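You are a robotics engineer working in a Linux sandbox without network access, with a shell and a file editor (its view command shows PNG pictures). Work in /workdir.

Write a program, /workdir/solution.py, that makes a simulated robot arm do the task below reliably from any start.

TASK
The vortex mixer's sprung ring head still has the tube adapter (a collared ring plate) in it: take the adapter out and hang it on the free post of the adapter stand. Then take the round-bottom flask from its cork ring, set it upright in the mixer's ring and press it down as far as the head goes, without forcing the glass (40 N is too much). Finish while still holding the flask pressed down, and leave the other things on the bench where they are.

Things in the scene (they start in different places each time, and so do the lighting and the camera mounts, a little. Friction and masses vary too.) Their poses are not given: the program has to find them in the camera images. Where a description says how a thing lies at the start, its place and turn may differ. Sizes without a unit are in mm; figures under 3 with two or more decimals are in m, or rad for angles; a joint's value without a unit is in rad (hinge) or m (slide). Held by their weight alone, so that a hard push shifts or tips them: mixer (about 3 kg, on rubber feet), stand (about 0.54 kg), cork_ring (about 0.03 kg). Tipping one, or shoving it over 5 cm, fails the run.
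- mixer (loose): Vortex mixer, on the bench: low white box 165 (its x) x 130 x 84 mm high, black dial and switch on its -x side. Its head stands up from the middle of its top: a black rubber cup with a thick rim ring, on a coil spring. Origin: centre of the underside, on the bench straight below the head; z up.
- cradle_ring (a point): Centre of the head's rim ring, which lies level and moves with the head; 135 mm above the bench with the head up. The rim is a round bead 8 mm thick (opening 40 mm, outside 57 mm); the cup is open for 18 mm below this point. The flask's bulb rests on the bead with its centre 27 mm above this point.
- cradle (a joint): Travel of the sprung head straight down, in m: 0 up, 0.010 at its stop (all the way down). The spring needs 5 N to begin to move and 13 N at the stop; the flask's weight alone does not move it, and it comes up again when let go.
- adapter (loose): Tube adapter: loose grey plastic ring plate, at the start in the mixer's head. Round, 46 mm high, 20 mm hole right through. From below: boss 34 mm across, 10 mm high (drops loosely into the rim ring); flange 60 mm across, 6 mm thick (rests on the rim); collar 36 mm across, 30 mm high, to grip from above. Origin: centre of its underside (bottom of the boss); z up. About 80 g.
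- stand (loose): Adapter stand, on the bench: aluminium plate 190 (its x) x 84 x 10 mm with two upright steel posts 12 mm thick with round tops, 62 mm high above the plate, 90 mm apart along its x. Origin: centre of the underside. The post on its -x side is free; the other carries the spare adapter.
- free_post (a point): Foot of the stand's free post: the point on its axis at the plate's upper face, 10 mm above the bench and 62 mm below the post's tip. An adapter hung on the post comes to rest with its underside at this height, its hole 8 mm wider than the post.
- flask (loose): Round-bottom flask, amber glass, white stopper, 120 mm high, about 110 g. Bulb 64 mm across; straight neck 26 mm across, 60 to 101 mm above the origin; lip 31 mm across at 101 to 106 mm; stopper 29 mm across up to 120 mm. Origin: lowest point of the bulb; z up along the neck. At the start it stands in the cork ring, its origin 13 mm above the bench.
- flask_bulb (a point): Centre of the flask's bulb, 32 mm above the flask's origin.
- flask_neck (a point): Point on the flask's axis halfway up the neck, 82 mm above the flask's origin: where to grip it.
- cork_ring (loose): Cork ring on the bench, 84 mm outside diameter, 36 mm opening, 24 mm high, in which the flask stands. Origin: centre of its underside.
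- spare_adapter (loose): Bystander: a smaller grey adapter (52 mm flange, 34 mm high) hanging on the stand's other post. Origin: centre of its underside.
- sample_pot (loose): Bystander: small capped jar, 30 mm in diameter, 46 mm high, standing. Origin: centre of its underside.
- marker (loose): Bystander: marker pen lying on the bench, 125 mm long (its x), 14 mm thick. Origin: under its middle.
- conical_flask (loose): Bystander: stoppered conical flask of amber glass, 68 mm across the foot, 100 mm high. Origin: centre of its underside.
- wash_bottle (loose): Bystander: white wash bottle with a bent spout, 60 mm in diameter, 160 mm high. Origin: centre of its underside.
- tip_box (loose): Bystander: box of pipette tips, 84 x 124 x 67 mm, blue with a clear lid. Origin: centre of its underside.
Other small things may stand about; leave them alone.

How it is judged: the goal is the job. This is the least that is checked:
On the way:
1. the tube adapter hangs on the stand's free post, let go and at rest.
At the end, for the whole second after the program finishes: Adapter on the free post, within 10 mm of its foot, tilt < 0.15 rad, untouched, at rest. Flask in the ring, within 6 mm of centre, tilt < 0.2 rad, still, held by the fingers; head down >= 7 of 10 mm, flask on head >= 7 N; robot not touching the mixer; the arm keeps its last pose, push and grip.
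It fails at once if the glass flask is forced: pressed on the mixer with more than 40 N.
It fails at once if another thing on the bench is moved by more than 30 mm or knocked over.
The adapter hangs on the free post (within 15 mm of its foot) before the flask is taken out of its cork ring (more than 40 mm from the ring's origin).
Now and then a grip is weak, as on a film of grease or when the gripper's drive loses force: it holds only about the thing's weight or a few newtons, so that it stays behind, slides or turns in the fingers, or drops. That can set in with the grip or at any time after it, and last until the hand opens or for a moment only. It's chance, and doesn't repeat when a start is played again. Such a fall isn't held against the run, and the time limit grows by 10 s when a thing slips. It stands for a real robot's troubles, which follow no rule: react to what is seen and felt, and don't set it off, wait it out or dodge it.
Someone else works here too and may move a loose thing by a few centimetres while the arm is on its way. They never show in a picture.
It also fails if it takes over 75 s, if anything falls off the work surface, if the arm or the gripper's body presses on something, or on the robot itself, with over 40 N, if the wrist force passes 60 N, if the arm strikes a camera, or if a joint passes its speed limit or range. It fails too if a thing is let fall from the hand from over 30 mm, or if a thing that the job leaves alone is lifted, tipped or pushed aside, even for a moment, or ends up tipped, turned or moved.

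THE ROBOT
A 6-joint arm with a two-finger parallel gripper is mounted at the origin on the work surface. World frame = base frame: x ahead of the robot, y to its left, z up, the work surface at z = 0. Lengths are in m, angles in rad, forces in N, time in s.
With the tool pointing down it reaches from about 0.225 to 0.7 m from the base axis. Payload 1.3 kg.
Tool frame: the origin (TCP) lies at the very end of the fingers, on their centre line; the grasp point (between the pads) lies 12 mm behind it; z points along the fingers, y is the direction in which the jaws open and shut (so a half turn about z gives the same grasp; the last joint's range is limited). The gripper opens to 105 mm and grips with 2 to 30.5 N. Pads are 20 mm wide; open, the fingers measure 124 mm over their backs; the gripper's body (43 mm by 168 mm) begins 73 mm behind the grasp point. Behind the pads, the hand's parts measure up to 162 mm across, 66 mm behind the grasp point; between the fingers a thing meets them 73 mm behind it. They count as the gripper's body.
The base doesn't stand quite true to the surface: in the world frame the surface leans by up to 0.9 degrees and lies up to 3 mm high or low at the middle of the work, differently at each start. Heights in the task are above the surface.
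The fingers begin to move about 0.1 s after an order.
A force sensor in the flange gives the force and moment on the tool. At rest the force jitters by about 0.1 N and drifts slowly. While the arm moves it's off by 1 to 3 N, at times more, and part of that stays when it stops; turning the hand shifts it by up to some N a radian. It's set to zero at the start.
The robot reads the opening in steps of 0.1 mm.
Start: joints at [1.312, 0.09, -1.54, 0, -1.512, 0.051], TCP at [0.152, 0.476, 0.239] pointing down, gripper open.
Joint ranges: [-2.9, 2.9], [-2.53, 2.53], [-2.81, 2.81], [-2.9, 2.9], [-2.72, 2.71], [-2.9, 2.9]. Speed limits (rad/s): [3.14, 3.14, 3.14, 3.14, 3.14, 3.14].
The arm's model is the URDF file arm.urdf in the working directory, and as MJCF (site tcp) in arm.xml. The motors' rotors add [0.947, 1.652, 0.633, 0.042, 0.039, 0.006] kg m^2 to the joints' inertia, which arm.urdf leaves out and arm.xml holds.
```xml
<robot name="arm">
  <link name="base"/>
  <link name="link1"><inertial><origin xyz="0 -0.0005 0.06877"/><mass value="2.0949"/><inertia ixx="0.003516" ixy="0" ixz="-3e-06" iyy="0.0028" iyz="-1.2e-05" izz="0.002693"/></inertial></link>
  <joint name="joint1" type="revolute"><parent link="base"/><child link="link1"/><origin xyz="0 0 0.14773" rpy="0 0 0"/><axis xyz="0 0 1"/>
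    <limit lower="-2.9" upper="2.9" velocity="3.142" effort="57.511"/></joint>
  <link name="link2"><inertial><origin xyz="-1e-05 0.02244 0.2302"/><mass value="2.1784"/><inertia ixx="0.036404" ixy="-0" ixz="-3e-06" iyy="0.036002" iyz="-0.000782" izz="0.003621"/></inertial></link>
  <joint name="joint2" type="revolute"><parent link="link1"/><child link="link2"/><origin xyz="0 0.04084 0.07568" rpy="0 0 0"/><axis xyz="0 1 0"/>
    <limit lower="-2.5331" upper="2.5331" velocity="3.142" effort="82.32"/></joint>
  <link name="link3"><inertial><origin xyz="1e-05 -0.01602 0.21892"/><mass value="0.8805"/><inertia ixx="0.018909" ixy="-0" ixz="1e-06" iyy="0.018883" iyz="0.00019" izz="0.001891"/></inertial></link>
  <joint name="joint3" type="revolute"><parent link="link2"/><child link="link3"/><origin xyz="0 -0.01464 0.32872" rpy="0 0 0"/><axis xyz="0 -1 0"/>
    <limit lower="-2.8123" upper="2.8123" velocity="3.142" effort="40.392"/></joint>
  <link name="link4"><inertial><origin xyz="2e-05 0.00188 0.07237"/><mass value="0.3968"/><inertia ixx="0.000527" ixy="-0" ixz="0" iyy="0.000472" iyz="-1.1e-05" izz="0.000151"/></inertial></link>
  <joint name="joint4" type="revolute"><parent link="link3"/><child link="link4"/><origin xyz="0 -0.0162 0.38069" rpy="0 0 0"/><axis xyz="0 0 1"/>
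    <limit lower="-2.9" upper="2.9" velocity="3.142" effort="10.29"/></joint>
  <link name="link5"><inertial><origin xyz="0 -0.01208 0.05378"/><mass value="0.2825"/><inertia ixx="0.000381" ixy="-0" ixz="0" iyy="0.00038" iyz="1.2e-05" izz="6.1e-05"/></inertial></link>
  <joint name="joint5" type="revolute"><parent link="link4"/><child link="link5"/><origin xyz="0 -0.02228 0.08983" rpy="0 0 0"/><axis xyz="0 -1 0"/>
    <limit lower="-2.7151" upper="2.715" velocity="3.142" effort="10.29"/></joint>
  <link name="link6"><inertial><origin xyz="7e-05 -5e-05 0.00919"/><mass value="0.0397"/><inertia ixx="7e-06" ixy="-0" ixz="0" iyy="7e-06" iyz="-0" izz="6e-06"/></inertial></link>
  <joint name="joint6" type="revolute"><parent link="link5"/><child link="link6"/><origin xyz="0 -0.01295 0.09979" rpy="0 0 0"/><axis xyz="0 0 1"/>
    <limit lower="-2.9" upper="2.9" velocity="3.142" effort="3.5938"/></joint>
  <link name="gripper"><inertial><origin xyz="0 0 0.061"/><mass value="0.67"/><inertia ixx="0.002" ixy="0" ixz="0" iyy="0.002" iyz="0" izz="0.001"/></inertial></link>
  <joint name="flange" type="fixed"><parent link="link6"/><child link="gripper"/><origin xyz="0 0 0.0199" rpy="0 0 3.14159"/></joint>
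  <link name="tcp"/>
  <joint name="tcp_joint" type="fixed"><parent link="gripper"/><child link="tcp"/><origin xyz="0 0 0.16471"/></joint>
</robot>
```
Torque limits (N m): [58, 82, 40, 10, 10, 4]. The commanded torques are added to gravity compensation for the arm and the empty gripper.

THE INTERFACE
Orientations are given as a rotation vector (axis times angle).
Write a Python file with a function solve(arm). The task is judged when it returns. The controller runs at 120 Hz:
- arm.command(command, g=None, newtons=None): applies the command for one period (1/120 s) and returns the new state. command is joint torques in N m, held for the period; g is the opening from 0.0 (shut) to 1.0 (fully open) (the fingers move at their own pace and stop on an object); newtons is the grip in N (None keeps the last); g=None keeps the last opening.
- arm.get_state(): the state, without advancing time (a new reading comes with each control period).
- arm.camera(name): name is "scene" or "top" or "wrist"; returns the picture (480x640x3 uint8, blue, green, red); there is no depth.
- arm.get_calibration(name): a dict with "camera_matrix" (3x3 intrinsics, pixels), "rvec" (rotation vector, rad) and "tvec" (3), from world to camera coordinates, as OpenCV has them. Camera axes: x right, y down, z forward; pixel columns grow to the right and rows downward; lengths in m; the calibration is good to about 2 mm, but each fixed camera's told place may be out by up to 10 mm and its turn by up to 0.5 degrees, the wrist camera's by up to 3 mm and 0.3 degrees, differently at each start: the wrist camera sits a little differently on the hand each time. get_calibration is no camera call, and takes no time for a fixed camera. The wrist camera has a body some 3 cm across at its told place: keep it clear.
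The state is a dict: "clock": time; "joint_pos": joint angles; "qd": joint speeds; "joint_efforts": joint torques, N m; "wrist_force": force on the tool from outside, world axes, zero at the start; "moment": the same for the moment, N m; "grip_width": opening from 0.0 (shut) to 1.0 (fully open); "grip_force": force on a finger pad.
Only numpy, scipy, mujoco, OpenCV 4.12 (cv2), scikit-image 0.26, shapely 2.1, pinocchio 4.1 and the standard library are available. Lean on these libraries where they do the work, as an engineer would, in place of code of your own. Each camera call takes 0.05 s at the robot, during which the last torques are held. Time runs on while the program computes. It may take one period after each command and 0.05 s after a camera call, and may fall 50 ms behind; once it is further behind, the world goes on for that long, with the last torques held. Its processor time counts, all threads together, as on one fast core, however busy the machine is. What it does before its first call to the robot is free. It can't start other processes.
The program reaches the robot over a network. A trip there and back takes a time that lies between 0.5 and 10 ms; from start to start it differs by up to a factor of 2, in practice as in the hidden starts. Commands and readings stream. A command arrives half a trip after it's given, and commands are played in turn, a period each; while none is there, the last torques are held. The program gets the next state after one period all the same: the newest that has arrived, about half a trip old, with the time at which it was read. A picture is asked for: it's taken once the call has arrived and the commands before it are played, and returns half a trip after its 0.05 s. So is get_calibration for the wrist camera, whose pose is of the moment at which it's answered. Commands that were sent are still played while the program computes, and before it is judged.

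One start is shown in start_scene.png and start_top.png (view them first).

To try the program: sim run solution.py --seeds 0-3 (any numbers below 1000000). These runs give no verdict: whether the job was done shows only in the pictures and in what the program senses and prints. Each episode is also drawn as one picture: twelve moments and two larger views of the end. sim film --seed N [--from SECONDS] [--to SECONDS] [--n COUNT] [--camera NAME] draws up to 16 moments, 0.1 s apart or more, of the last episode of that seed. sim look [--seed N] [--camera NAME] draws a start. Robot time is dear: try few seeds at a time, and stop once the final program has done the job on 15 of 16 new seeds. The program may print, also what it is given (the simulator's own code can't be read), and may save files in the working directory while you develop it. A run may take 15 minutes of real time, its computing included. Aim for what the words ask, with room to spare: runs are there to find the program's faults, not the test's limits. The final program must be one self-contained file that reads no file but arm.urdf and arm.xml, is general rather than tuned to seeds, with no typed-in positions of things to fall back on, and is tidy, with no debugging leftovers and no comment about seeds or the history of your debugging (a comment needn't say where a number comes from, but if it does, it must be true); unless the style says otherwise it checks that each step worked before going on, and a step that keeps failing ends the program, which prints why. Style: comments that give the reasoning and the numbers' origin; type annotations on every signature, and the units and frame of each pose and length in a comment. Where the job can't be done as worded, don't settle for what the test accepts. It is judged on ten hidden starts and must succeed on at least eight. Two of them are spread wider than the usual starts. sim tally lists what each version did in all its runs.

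View /workdir/start_scene.png

View /workdir/start_top.png

```bash
cd /workdir; ls -la; cat arm.xml; sim --help; nproc; python -V
```

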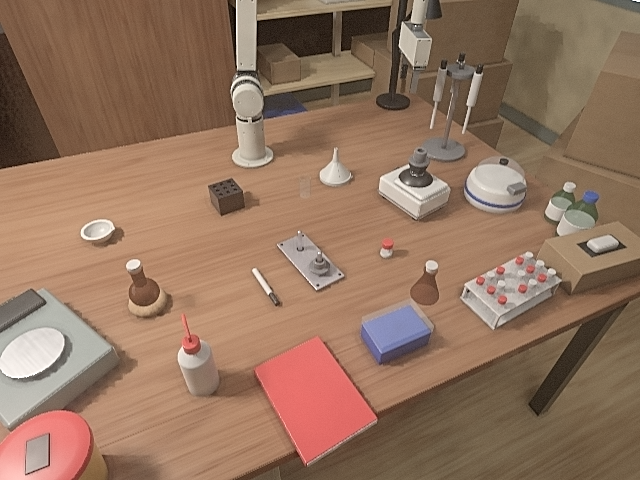

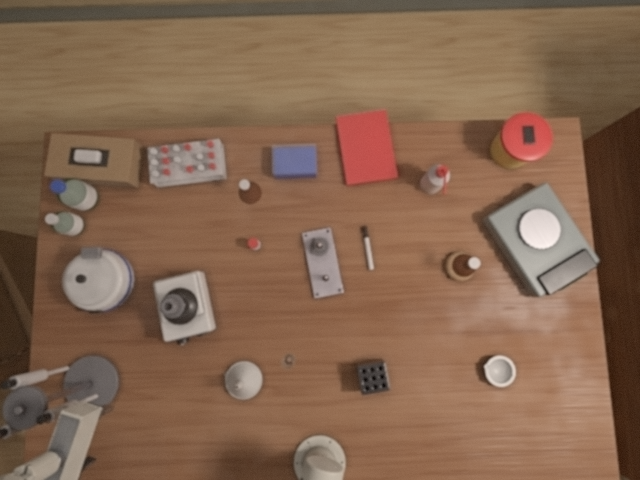

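```text
total 824
drwxr-xr-x  3 agent agent   4096 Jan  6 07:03 .
drwxr-xr-x 23 root  root    4096 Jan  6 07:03 ..
-rw-r--r--  1 agent agent   3019 Jan  1  1970 arm.urdf
-rw-r--r--  1 agent agent   2062 Jan  1  1970 arm.xml
drwxr-xr-x  2 agent agent   4096 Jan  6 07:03 pics
-rw-r--r--  1 agent agent 452991 Jan  1  1970 start_scene.png
-rw-r--r--  1 agent agent 367156 Jan  1  1970 start_top.png
<mujoco model="arm">
  <compiler angle="radian" eulerseq="XYZ"/>
  <worldbody>
    <body name="link1" pos="0 0 0.14773" euler="0 0 0">
      <joint name="joint1" axis="0 0 1" range="-2.9 2.9" armature="0.947"/>
      <inertial pos="0 -0.0005 0.06877" mass="2.0949" fullinertia="0.003516 0.0028 0.002693 0 -3e-06 -1.2e-05"/>
      <body name="link2" pos="0 0.04084 0.07568" euler="0 0 0">
        <joint name="joint2" axis="0 1 0" range="-2.5331 2.5331" armature="1.65"/>
        <inertial pos="-1e-05 0.02244 0.2302" mass="2.1784" fullinertia="0.036404 0.036002 0.003621 -0 -3e-06 -0.000782"/>
        <body name="link3" pos="0 -0.01464 0.32872" euler="0 0 0">
          <joint name="joint3" axis="0 -1 0" range="-2.8123 2.8123" armature="0.633"/>
          <inertial pos="1e-05 -0.01602 0.21892" mass="0.8805" fullinertia="0.018909 0.018883 0.001891 -0 1e-06 0.00019"/>
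          <body name="link4" pos="0 -0.0162 0.38069" euler="0 0 0">
            <joint name="joint4" axis="0 0 1" range="-2.9 2.9" armature="0.0417"/>
            <inertial pos="2e-05 0.00188 0.07237" mass="0.3968" fullinertia="0.000527 0.000472 0.000151 -0 0 -1.1e-05"/>
            <body name="link5" pos="0 -0.02228 0.08983" euler="0 0 0">
              <joint name="joint5" axis="0 -1 0" range="-2.7151 2.715" armature="0.0394"/>
              <inertial pos="0 -0.01208 0.05378" mass="0.2825" fullinertia="0.000381 0.00038 6.1e-05 -0 0 1.2e-05"/>
              <body name="link6" pos="0 -0.01295 0.09979" euler="0 0 0">
                <joint name="joint6" axis="0 0 1" range="-2.9 2.9" armature="0.00648"/>
                <inertial pos="7e-05 -5e-05 0.00919" mass="0.0397" fullinertia="7e-06 7e-06 6e-06 -0 0 -0"/>
                <body name="gripper" pos="0 0 0.0199" euler="0 0 3.14159">
                  <inertial pos="0 0 0.061" mass="0.67" diaginertia="0.002 0.002 0.001"/>
                  <site name="tcp" pos="0 0 0.16471"/>
                </body>
              </body>
            </body>
          </body>
        </body>
      </body>
    </body>
  </worldbody>
</mujoco>usage: sim [-h] {run,look,film,tally} ...

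positional arguments:
  {run,look,film,tally}

options:
  -h, --help            show this help message and exit
4
Python 3.13.15
```

```bash
cd /workdir; for c in run look film tally; do sim $c --help; done; ls pics; for s in 0 1 2 3 4 5; do sim look --seed $s; done; ls pics
```

```text
usage: sim run [-h] [--seeds SEEDS] [--film] program

positional arguments:
  program

options:
  -h, --help     show this help message and exit
  --seeds SEEDS
  --film
usage: sim look [-h] [--seed SEED] [--camera CAMERA]

options:
  -h, --help       show this help message and exit
  --seed SEED
  --camera CAMERA
usage: sim film [-h] [--seed SEED] [--from START] [--to STOP] [--n N]
                [--camera CAMERA]

options:
  -h, --help       show this help message and exit
  --seed SEED
  --from START
  --to STOP
  --n N
  --camera CAMERA
usage: sim tally [-h] [program]

positional arguments:
  program

options:
  -h, --help  show this help message and exit
picture: /workdir/pics/look_1.png
picture: /workdir/pics/look_2.png
picture: /workdir/pics/look_3.png
picture: /workdir/pics/look_4.png
picture: /workdir/pics/look_5.png
picture: /workdir/pics/look_6.png
look_1.png
look_2.png
look_3.png
look_4.png
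look_5.png
look_6.png
```

```bash
cd /workdir; python -c "
import cv2,numpy as np
ims=[cv2.imread(f'pics/look_{i}.png') for i in range(1,7)]
print([i.shape for i in ims])
cv2.imwrite('/tmp/m.png',np.vstack([np.hstack(ims[:2]),np.hstack(ims[2:4]),np.hstack(ims[4:])]))
"
```

View /tmp/m.png

```text
[(480, 640, 3), (480, 640, 3), (480, 640, 3), (480, 640, 3), (480, 640, 3), (480, 640, 3)]
```

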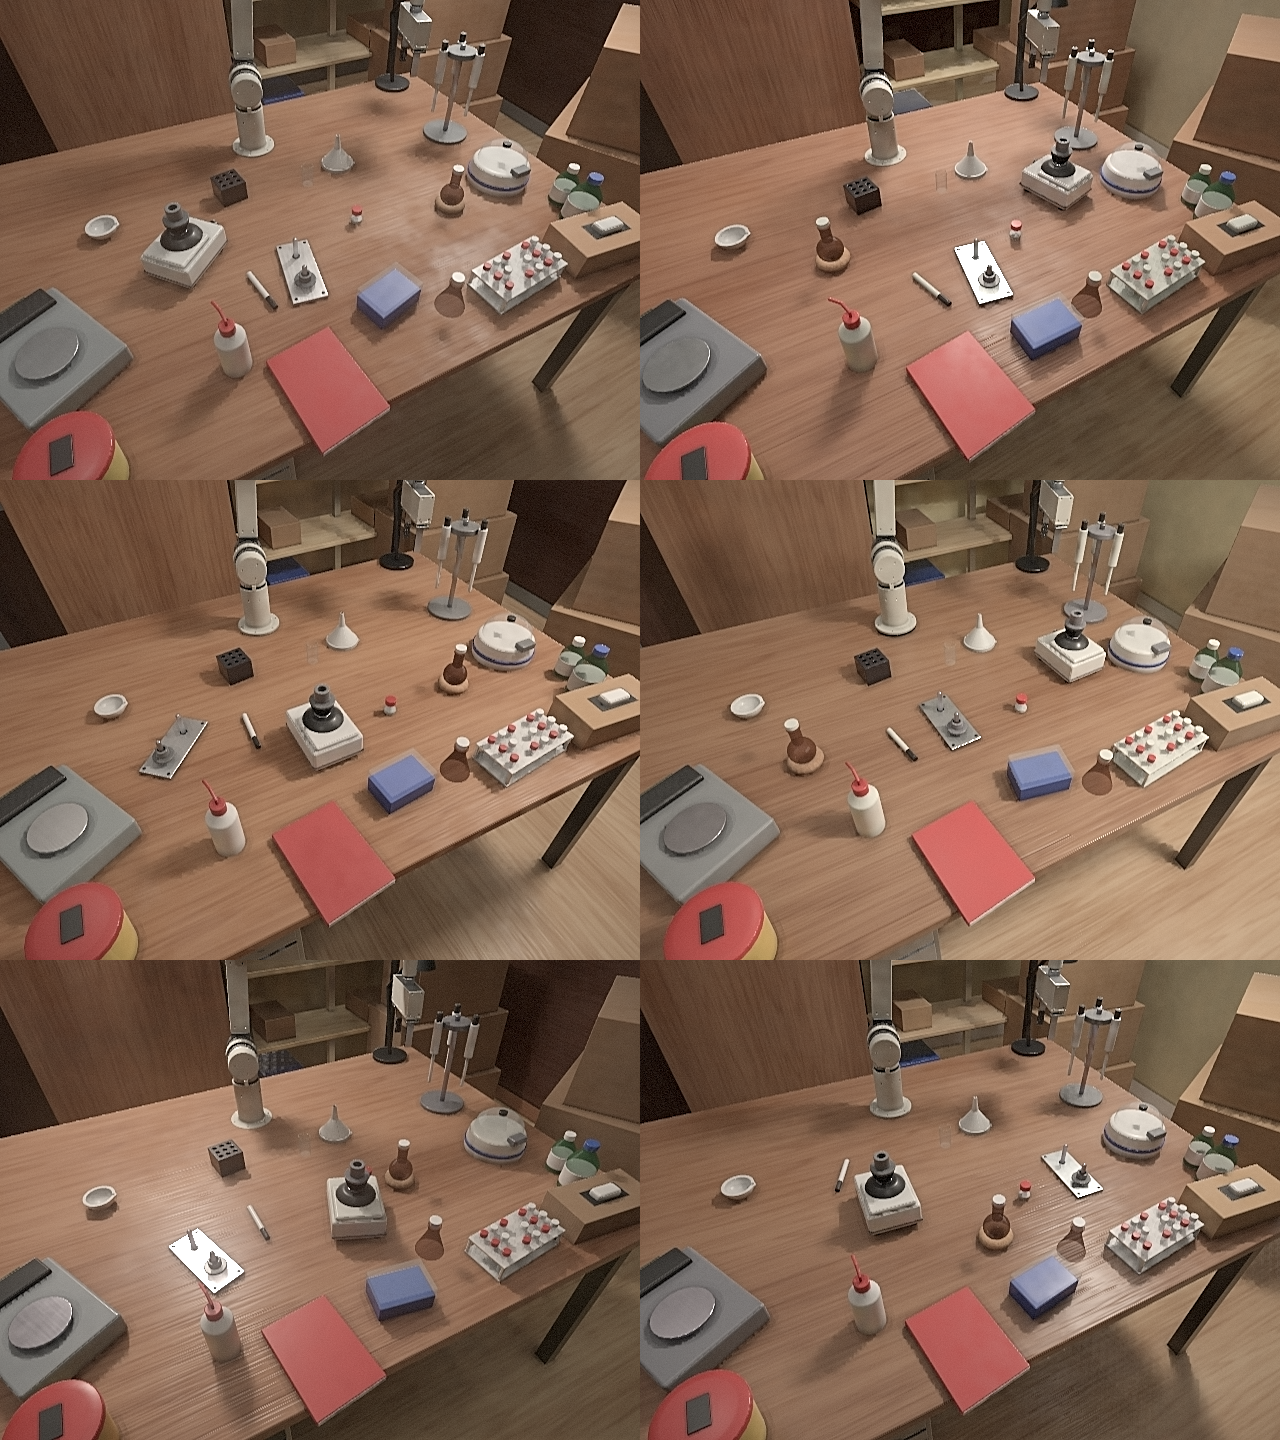

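```bash
cd /workdir; for s in 0 1 2 3 4 5; do sim look --seed $s --camera top; done; sim look --seed 0 --camera wrist;  sim look --seed 1 --camera wrist; python -c "
import cv2,numpy as np
ims=[cv2.imread(f'pics/look_{i}.png') for i in range(7,15)]
cv2.imwrite('/tmp/m.png',np.vstack([np.hstack(ims[:2]),np.hstack(ims[2:4]),np.hstack(ims[4:6]),np.hstack(ims[6:])]))
"
```

View /tmp/m.png

```text
picture: /workdir/pics/look_7.png
picture: /workdir/pics/look_8.png
picture: /workdir/pics/look_9.png
picture: /workdir/pics/look_10.png
picture: /workdir/pics/look_11.png
picture: /workdir/pics/look_12.png
picture: /workdir/pics/look_13.png
picture: /workdir/pics/look_14.png
```

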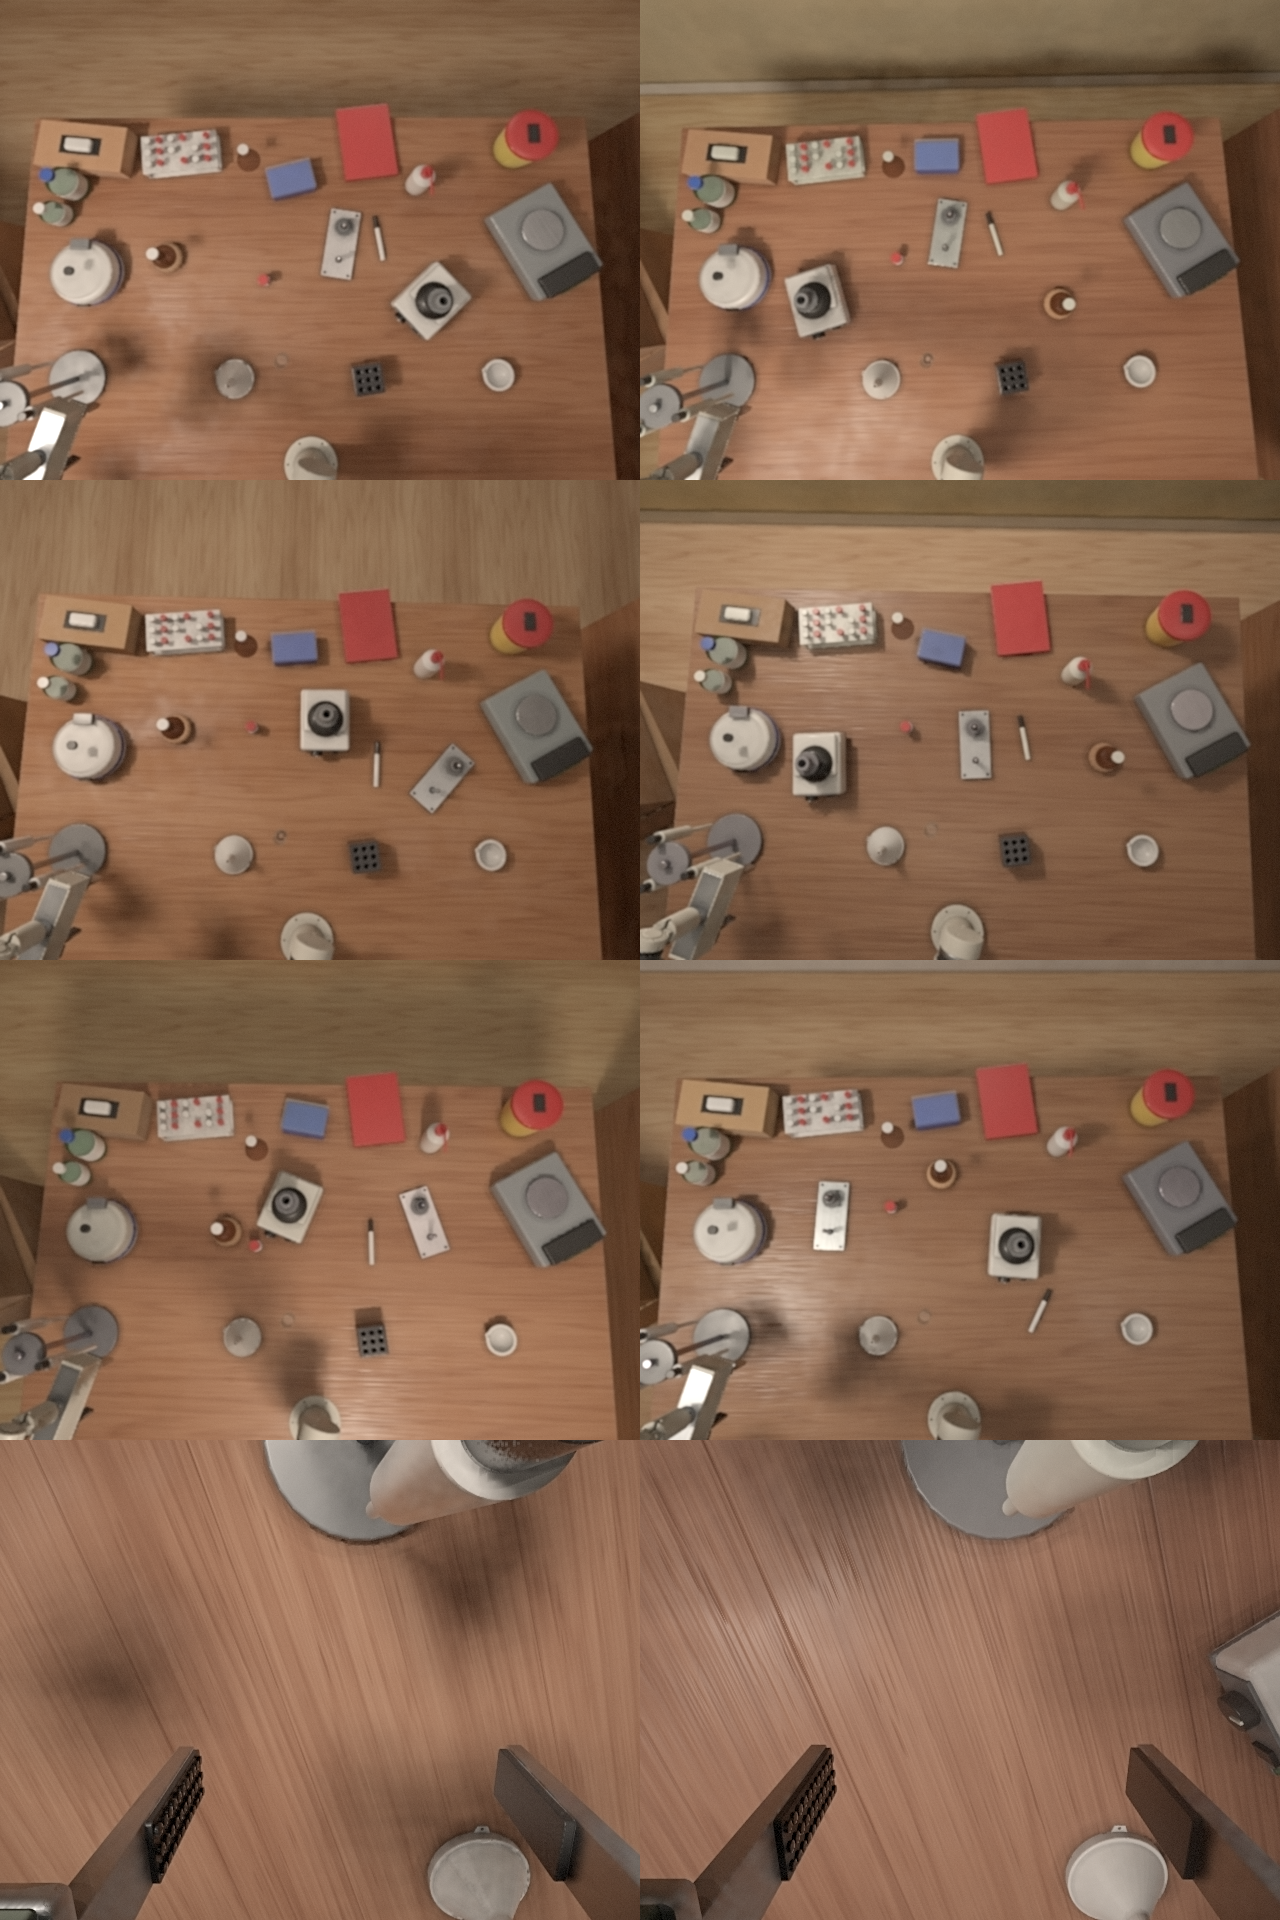

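```bash
cd /workdir; mkdir -p dev data; cat > dev/probe0.py <<'E'
import numpy as np, cv2, pickle, time, os
def solve(arm):
    np.set_printoptions(precision=4,suppress=True)
    s=arm.get_state(); print(s)
    out={'s':s}
    for n in ('scene','top','wrist'):
        c=arm.get_calibration(n); im=arm.camera(n); out[n]=(c,im)
        R=cv2.Rodrigues(np.array(c['rvec'],float))[0]
        print(n,c,'pos',-R.T@np.array(c['tvec']),R, arm.get_state()['clock'])
    for i in range(5):
        s=arm.command(np.zeros(6)); print(s['clock'],s['joint_pos'],s['qd'],s['joint_efforts'],s['wrist_force'])
    pickle.dump(out,open(f'data/p0_{int(time.time()*1000)}.pkl','wb'))
    print(os.getcwd(), __file__ if '__file__' in globals() else None)
E
sim run dev/probe0.py --seeds 0-1; ls data
```

```text
seed 0: ran (1.52 s)
  peaks (forces smoothed over 0.04 s; joint_speed as a share of its limit): {'wrist_N': 0.18, 'joint_speed': 0.0}
  printed:
    {'clock': 0.0, 'joint_pos': array([ 1.3125,  0.0909, -1.5418,  0.0001, -1.5115,  0.0505]), 'qd': array([ 0.0008, -0.0005, -0.0016, -0.0007, -0.0013, -0.0001]), 'joint_efforts': array([-0.0024, -9.2629,  8.2387, -0.3523, -0.015 ,  0.0062]), 'wrist_force': array([0., 0., 0.]), 'moment': array([-0.    , -0.0005,  0.0003]), 'grip_force': 0.0, 'grip_width': 0.99996192651818}
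    scene {'camera_matrix': array([[434.0764,   0.    , 327.4757],
           [  0.    , 434.0764, 237.0475],
           [  0.    ,   0.    ,   1.    ]]), 'rvec': array([ 2.0384,  1.2636, -0.5235]), 'tvec': array([-0.2501, -0.2892,  1.4603])} pos [ 1.2278 -0.349   0.806 ] [[ 0.4495  0.8932  0.0124]
     [ 0.6227 -0.3034 -0.7212]
     [-0.6404  0.3319 -0.6926]] 0.0583
    top {'camera_matrix': array([[444.6604,   0.    , 320.853 ],
           [  0.    , 444.6604, 235.2439],
           [  0.    ,   0.    ,   1.    ]]), 'rvec': array([ 2.1398, -2.1626,  0.1337]), 'tvec': array([-0.0216,  0.6045,  1.1706])} pos [ 0.4471 -0.0344  1.239 ] [[-0.0102 -0.9999 -0.0067]
     [-0.9915  0.011  -0.1298]
     [ 0.1299  0.0053 -0.9915]] 0.1167
    wrist {'camera_matrix': array([[441.7588,   0.    , 324.333 ],
           [  0.    , 441.7588, 240.195 ],
           [  0.    ,   0.    ,   1.    ]]), 'rvec': array([-2.821 ,  0.4395,  0.0654]), 'tvec': array([0.0088, 0.4416, 0.5288])} pos [0.1667 0.5495 0.3808] [[ 0.9526 -0.3044 -0.0009]
     [-0.2915 -0.913   0.2854]
     [-0.0877 -0.2716 -0.9584]] 0.175
    0.1833 [ 1.3125  0.0909 -1.5419  0.0001 -1.5115  0.0505] [ 0.0006  0.0006  0.0006  0.0007  0.0005 -0.0012] [-0.0055 -9.3822  8.2192 -0.3079 -0.0113 -0.0229] [ 0.033   0.1447 -0.0612]
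    0.1917 [ 1.3125  0.0909 -1.5419  0.0001 -1.5115  0.0505] [ 0.0002 -0.0001 -0.0015 -0.0002 -0.0002 -0.0003] [-0.0183 -9.4039  8.1977 -0.3682 -0.0233  0.0194] [ 0.0259  0.0021 -0.098 ]
    0.2 [ 1.3125  0.0909 -1.5419  0.0001 -1.5115  0.0505] [-0.0001 -0.0008  0.0001  0.0009 -0.0002 -0.0006] [-0.0101 -9.4285  8.175  -0.3347 -0.0101  0.0006] [-0.3946 -0.0435 -0.3673]
    0.2083 [ 1.3125  0.0909 -1.5419  0.0001 -1.5115  0.0505] [-0.0014 -0.0004 -0.0015 -0.     -0.0006 -0.0012] [ 0.0158 -9.4008  8.2034 -0.3465 -0.0151 -0.0091] [-0.1532  0.0066  0.005 ]
    0.2167 [ 1.3125  0.0909 -1.5419  0.0001 -1.5115  0.0505] [-0.0005  0.0007  0.0008 -0.0016  0.0005  0.0007] [-0.0132 -9.3952  8.1975 -0.3369 -0.0274  0.0149] [-0.1569  0.0427 -0.1071]
    /workdir /workdir/dev/probe0.py
seed 1: ran (1.52 s)
  peaks (forces smoothed over 0.04 s; joint_speed as a share of its limit): {'wrist_N': 0.18, 'joint_speed': 0.0}
  printed:
    {'clock': 0.0, 'joint_pos': array([ 1.3125,  0.0909, -1.5418,  0.0001, -1.5115,  0.0505]), 'qd': array([-0.0003,  0.0003, -0.0014, -0.0001,  0.0017,  0.0013]), 'joint_efforts': array([-0.1017, -9.1627,  8.2675, -0.3628,  0.0181,  0.0145]), 'wrist_force': array([0., 0., 0.]), 'moment': array([0.0056, 0.0037, 0.0021]), 'grip_force': 0.0, 'grip_width': 0.99996192651818}
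    scene {'camera_matrix': array([[434.0764,   0.    , 327.4757],
           [  0.    , 434.0764, 237.0475],
           [  0.    ,   0.    ,   1.    ]]), 'rvec': array([ 2.0268,  1.2095, -0.5396]), 'tvec': array([-0.2747, -0.2756,  1.4465])} pos [ 1.2415 -0.3619  0.7561] [[ 0.4759  0.8795  0.0028]
     [ 0.5854 -0.3144 -0.7473]
     [-0.6563  0.3573 -0.6645]] 0.0583
    top {'camera_matrix': array([[444.6604,   0.    , 320.853 ],
           [  0.    , 444.6604, 235.2439],
           [  0.    ,   0.    ,   1.    ]]), 'rvec': array([ 2.1318, -2.1755,  0.1334]), 'tvec': array([0.0042, 0.5961, 1.19  ])} pos [ 0.4399 -0.011   1.2561] [[-0.0199 -0.9998 -0.0051]
     [-0.9917  0.0204 -0.1271]
     [ 0.1272  0.0025 -0.9919]] 0.1083
    wrist {'camera_matrix': array([[441.7588,   0.    , 324.333 ],
           [  0.    , 441.7588, 240.195 ],
           [  0.    ,   0.    ,   1.    ]]), 'rvec': array([-2.821 ,  0.4395,  0.0654]), 'tvec': array([0.0088, 0.4416, 0.5288])} pos [0.1667 0.5495 0.3808] [[ 0.9526 -0.3044 -0.0009]
     [-0.2914 -0.913   0.2854]
     [-0.0877 -0.2716 -0.9584]] 0.175
    0.1833 [ 1.3125  0.0909 -1.5419  0.0001 -1.5115  0.0505] [-0.001  -0.0001 -0.0008 -0.0018 -0.0016  0.0014] [-0.128  -9.267   8.2289 -0.3445  0.0223 -0.0094] [ 0.0393  0.1218 -0.1318]
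    0.1917 [ 1.3125  0.0909 -1.5419  0.0001 -1.5115  0.0505] [-0.0002 -0.0004  0.0009 -0.0015 -0.     -0.0005] [-0.1244 -9.2543  8.1986 -0.3337  0.0193 -0.0127] [-0.0182 -0.0224 -0.3522]
    0.2 [ 1.3125  0.0909 -1.5419  0.0001 -1.5115  0.0505] [ 0.0002 -0.      0.0006 -0.0003 -0.0011 -0.0001] [-0.1244 -9.2807  8.2312 -0.3414  0.0162  0.0159] [-0.117  -0.1272 -0.3718]
    0.2083 [ 1.3125  0.0909 -1.5419  0.0001 -1.5115  0.0505] [ 0.0009  0.0009 -0.0008  0.0012  0.0009  0.0004] [-0.1272 -9.2572  8.2311 -0.3288 -0.0043 -0.0031] [-0.1427 -0.0317 -0.2639]
    0.2167 [ 1.3125  0.0909 -1.5419  0.0001 -1.5115  0.0505] [-0.0006  0.0012 -0.0015 -0.0002 -0.0011  0.0022] [-0.0988 -9.276   8.2051 -0.3377 -0.0012 -0.0057] [-0.005   0.0283 -0.0152]
    /workdir /workdir/dev/probe0.py
seed 0 drawn, picture: /workdir/pics/film_2_0.png
seed 1 drawn, picture: /workdir/pics/film_2_1.png
2 run
p0_1799219101269.pkl
p0_1799219101383.pkl
```

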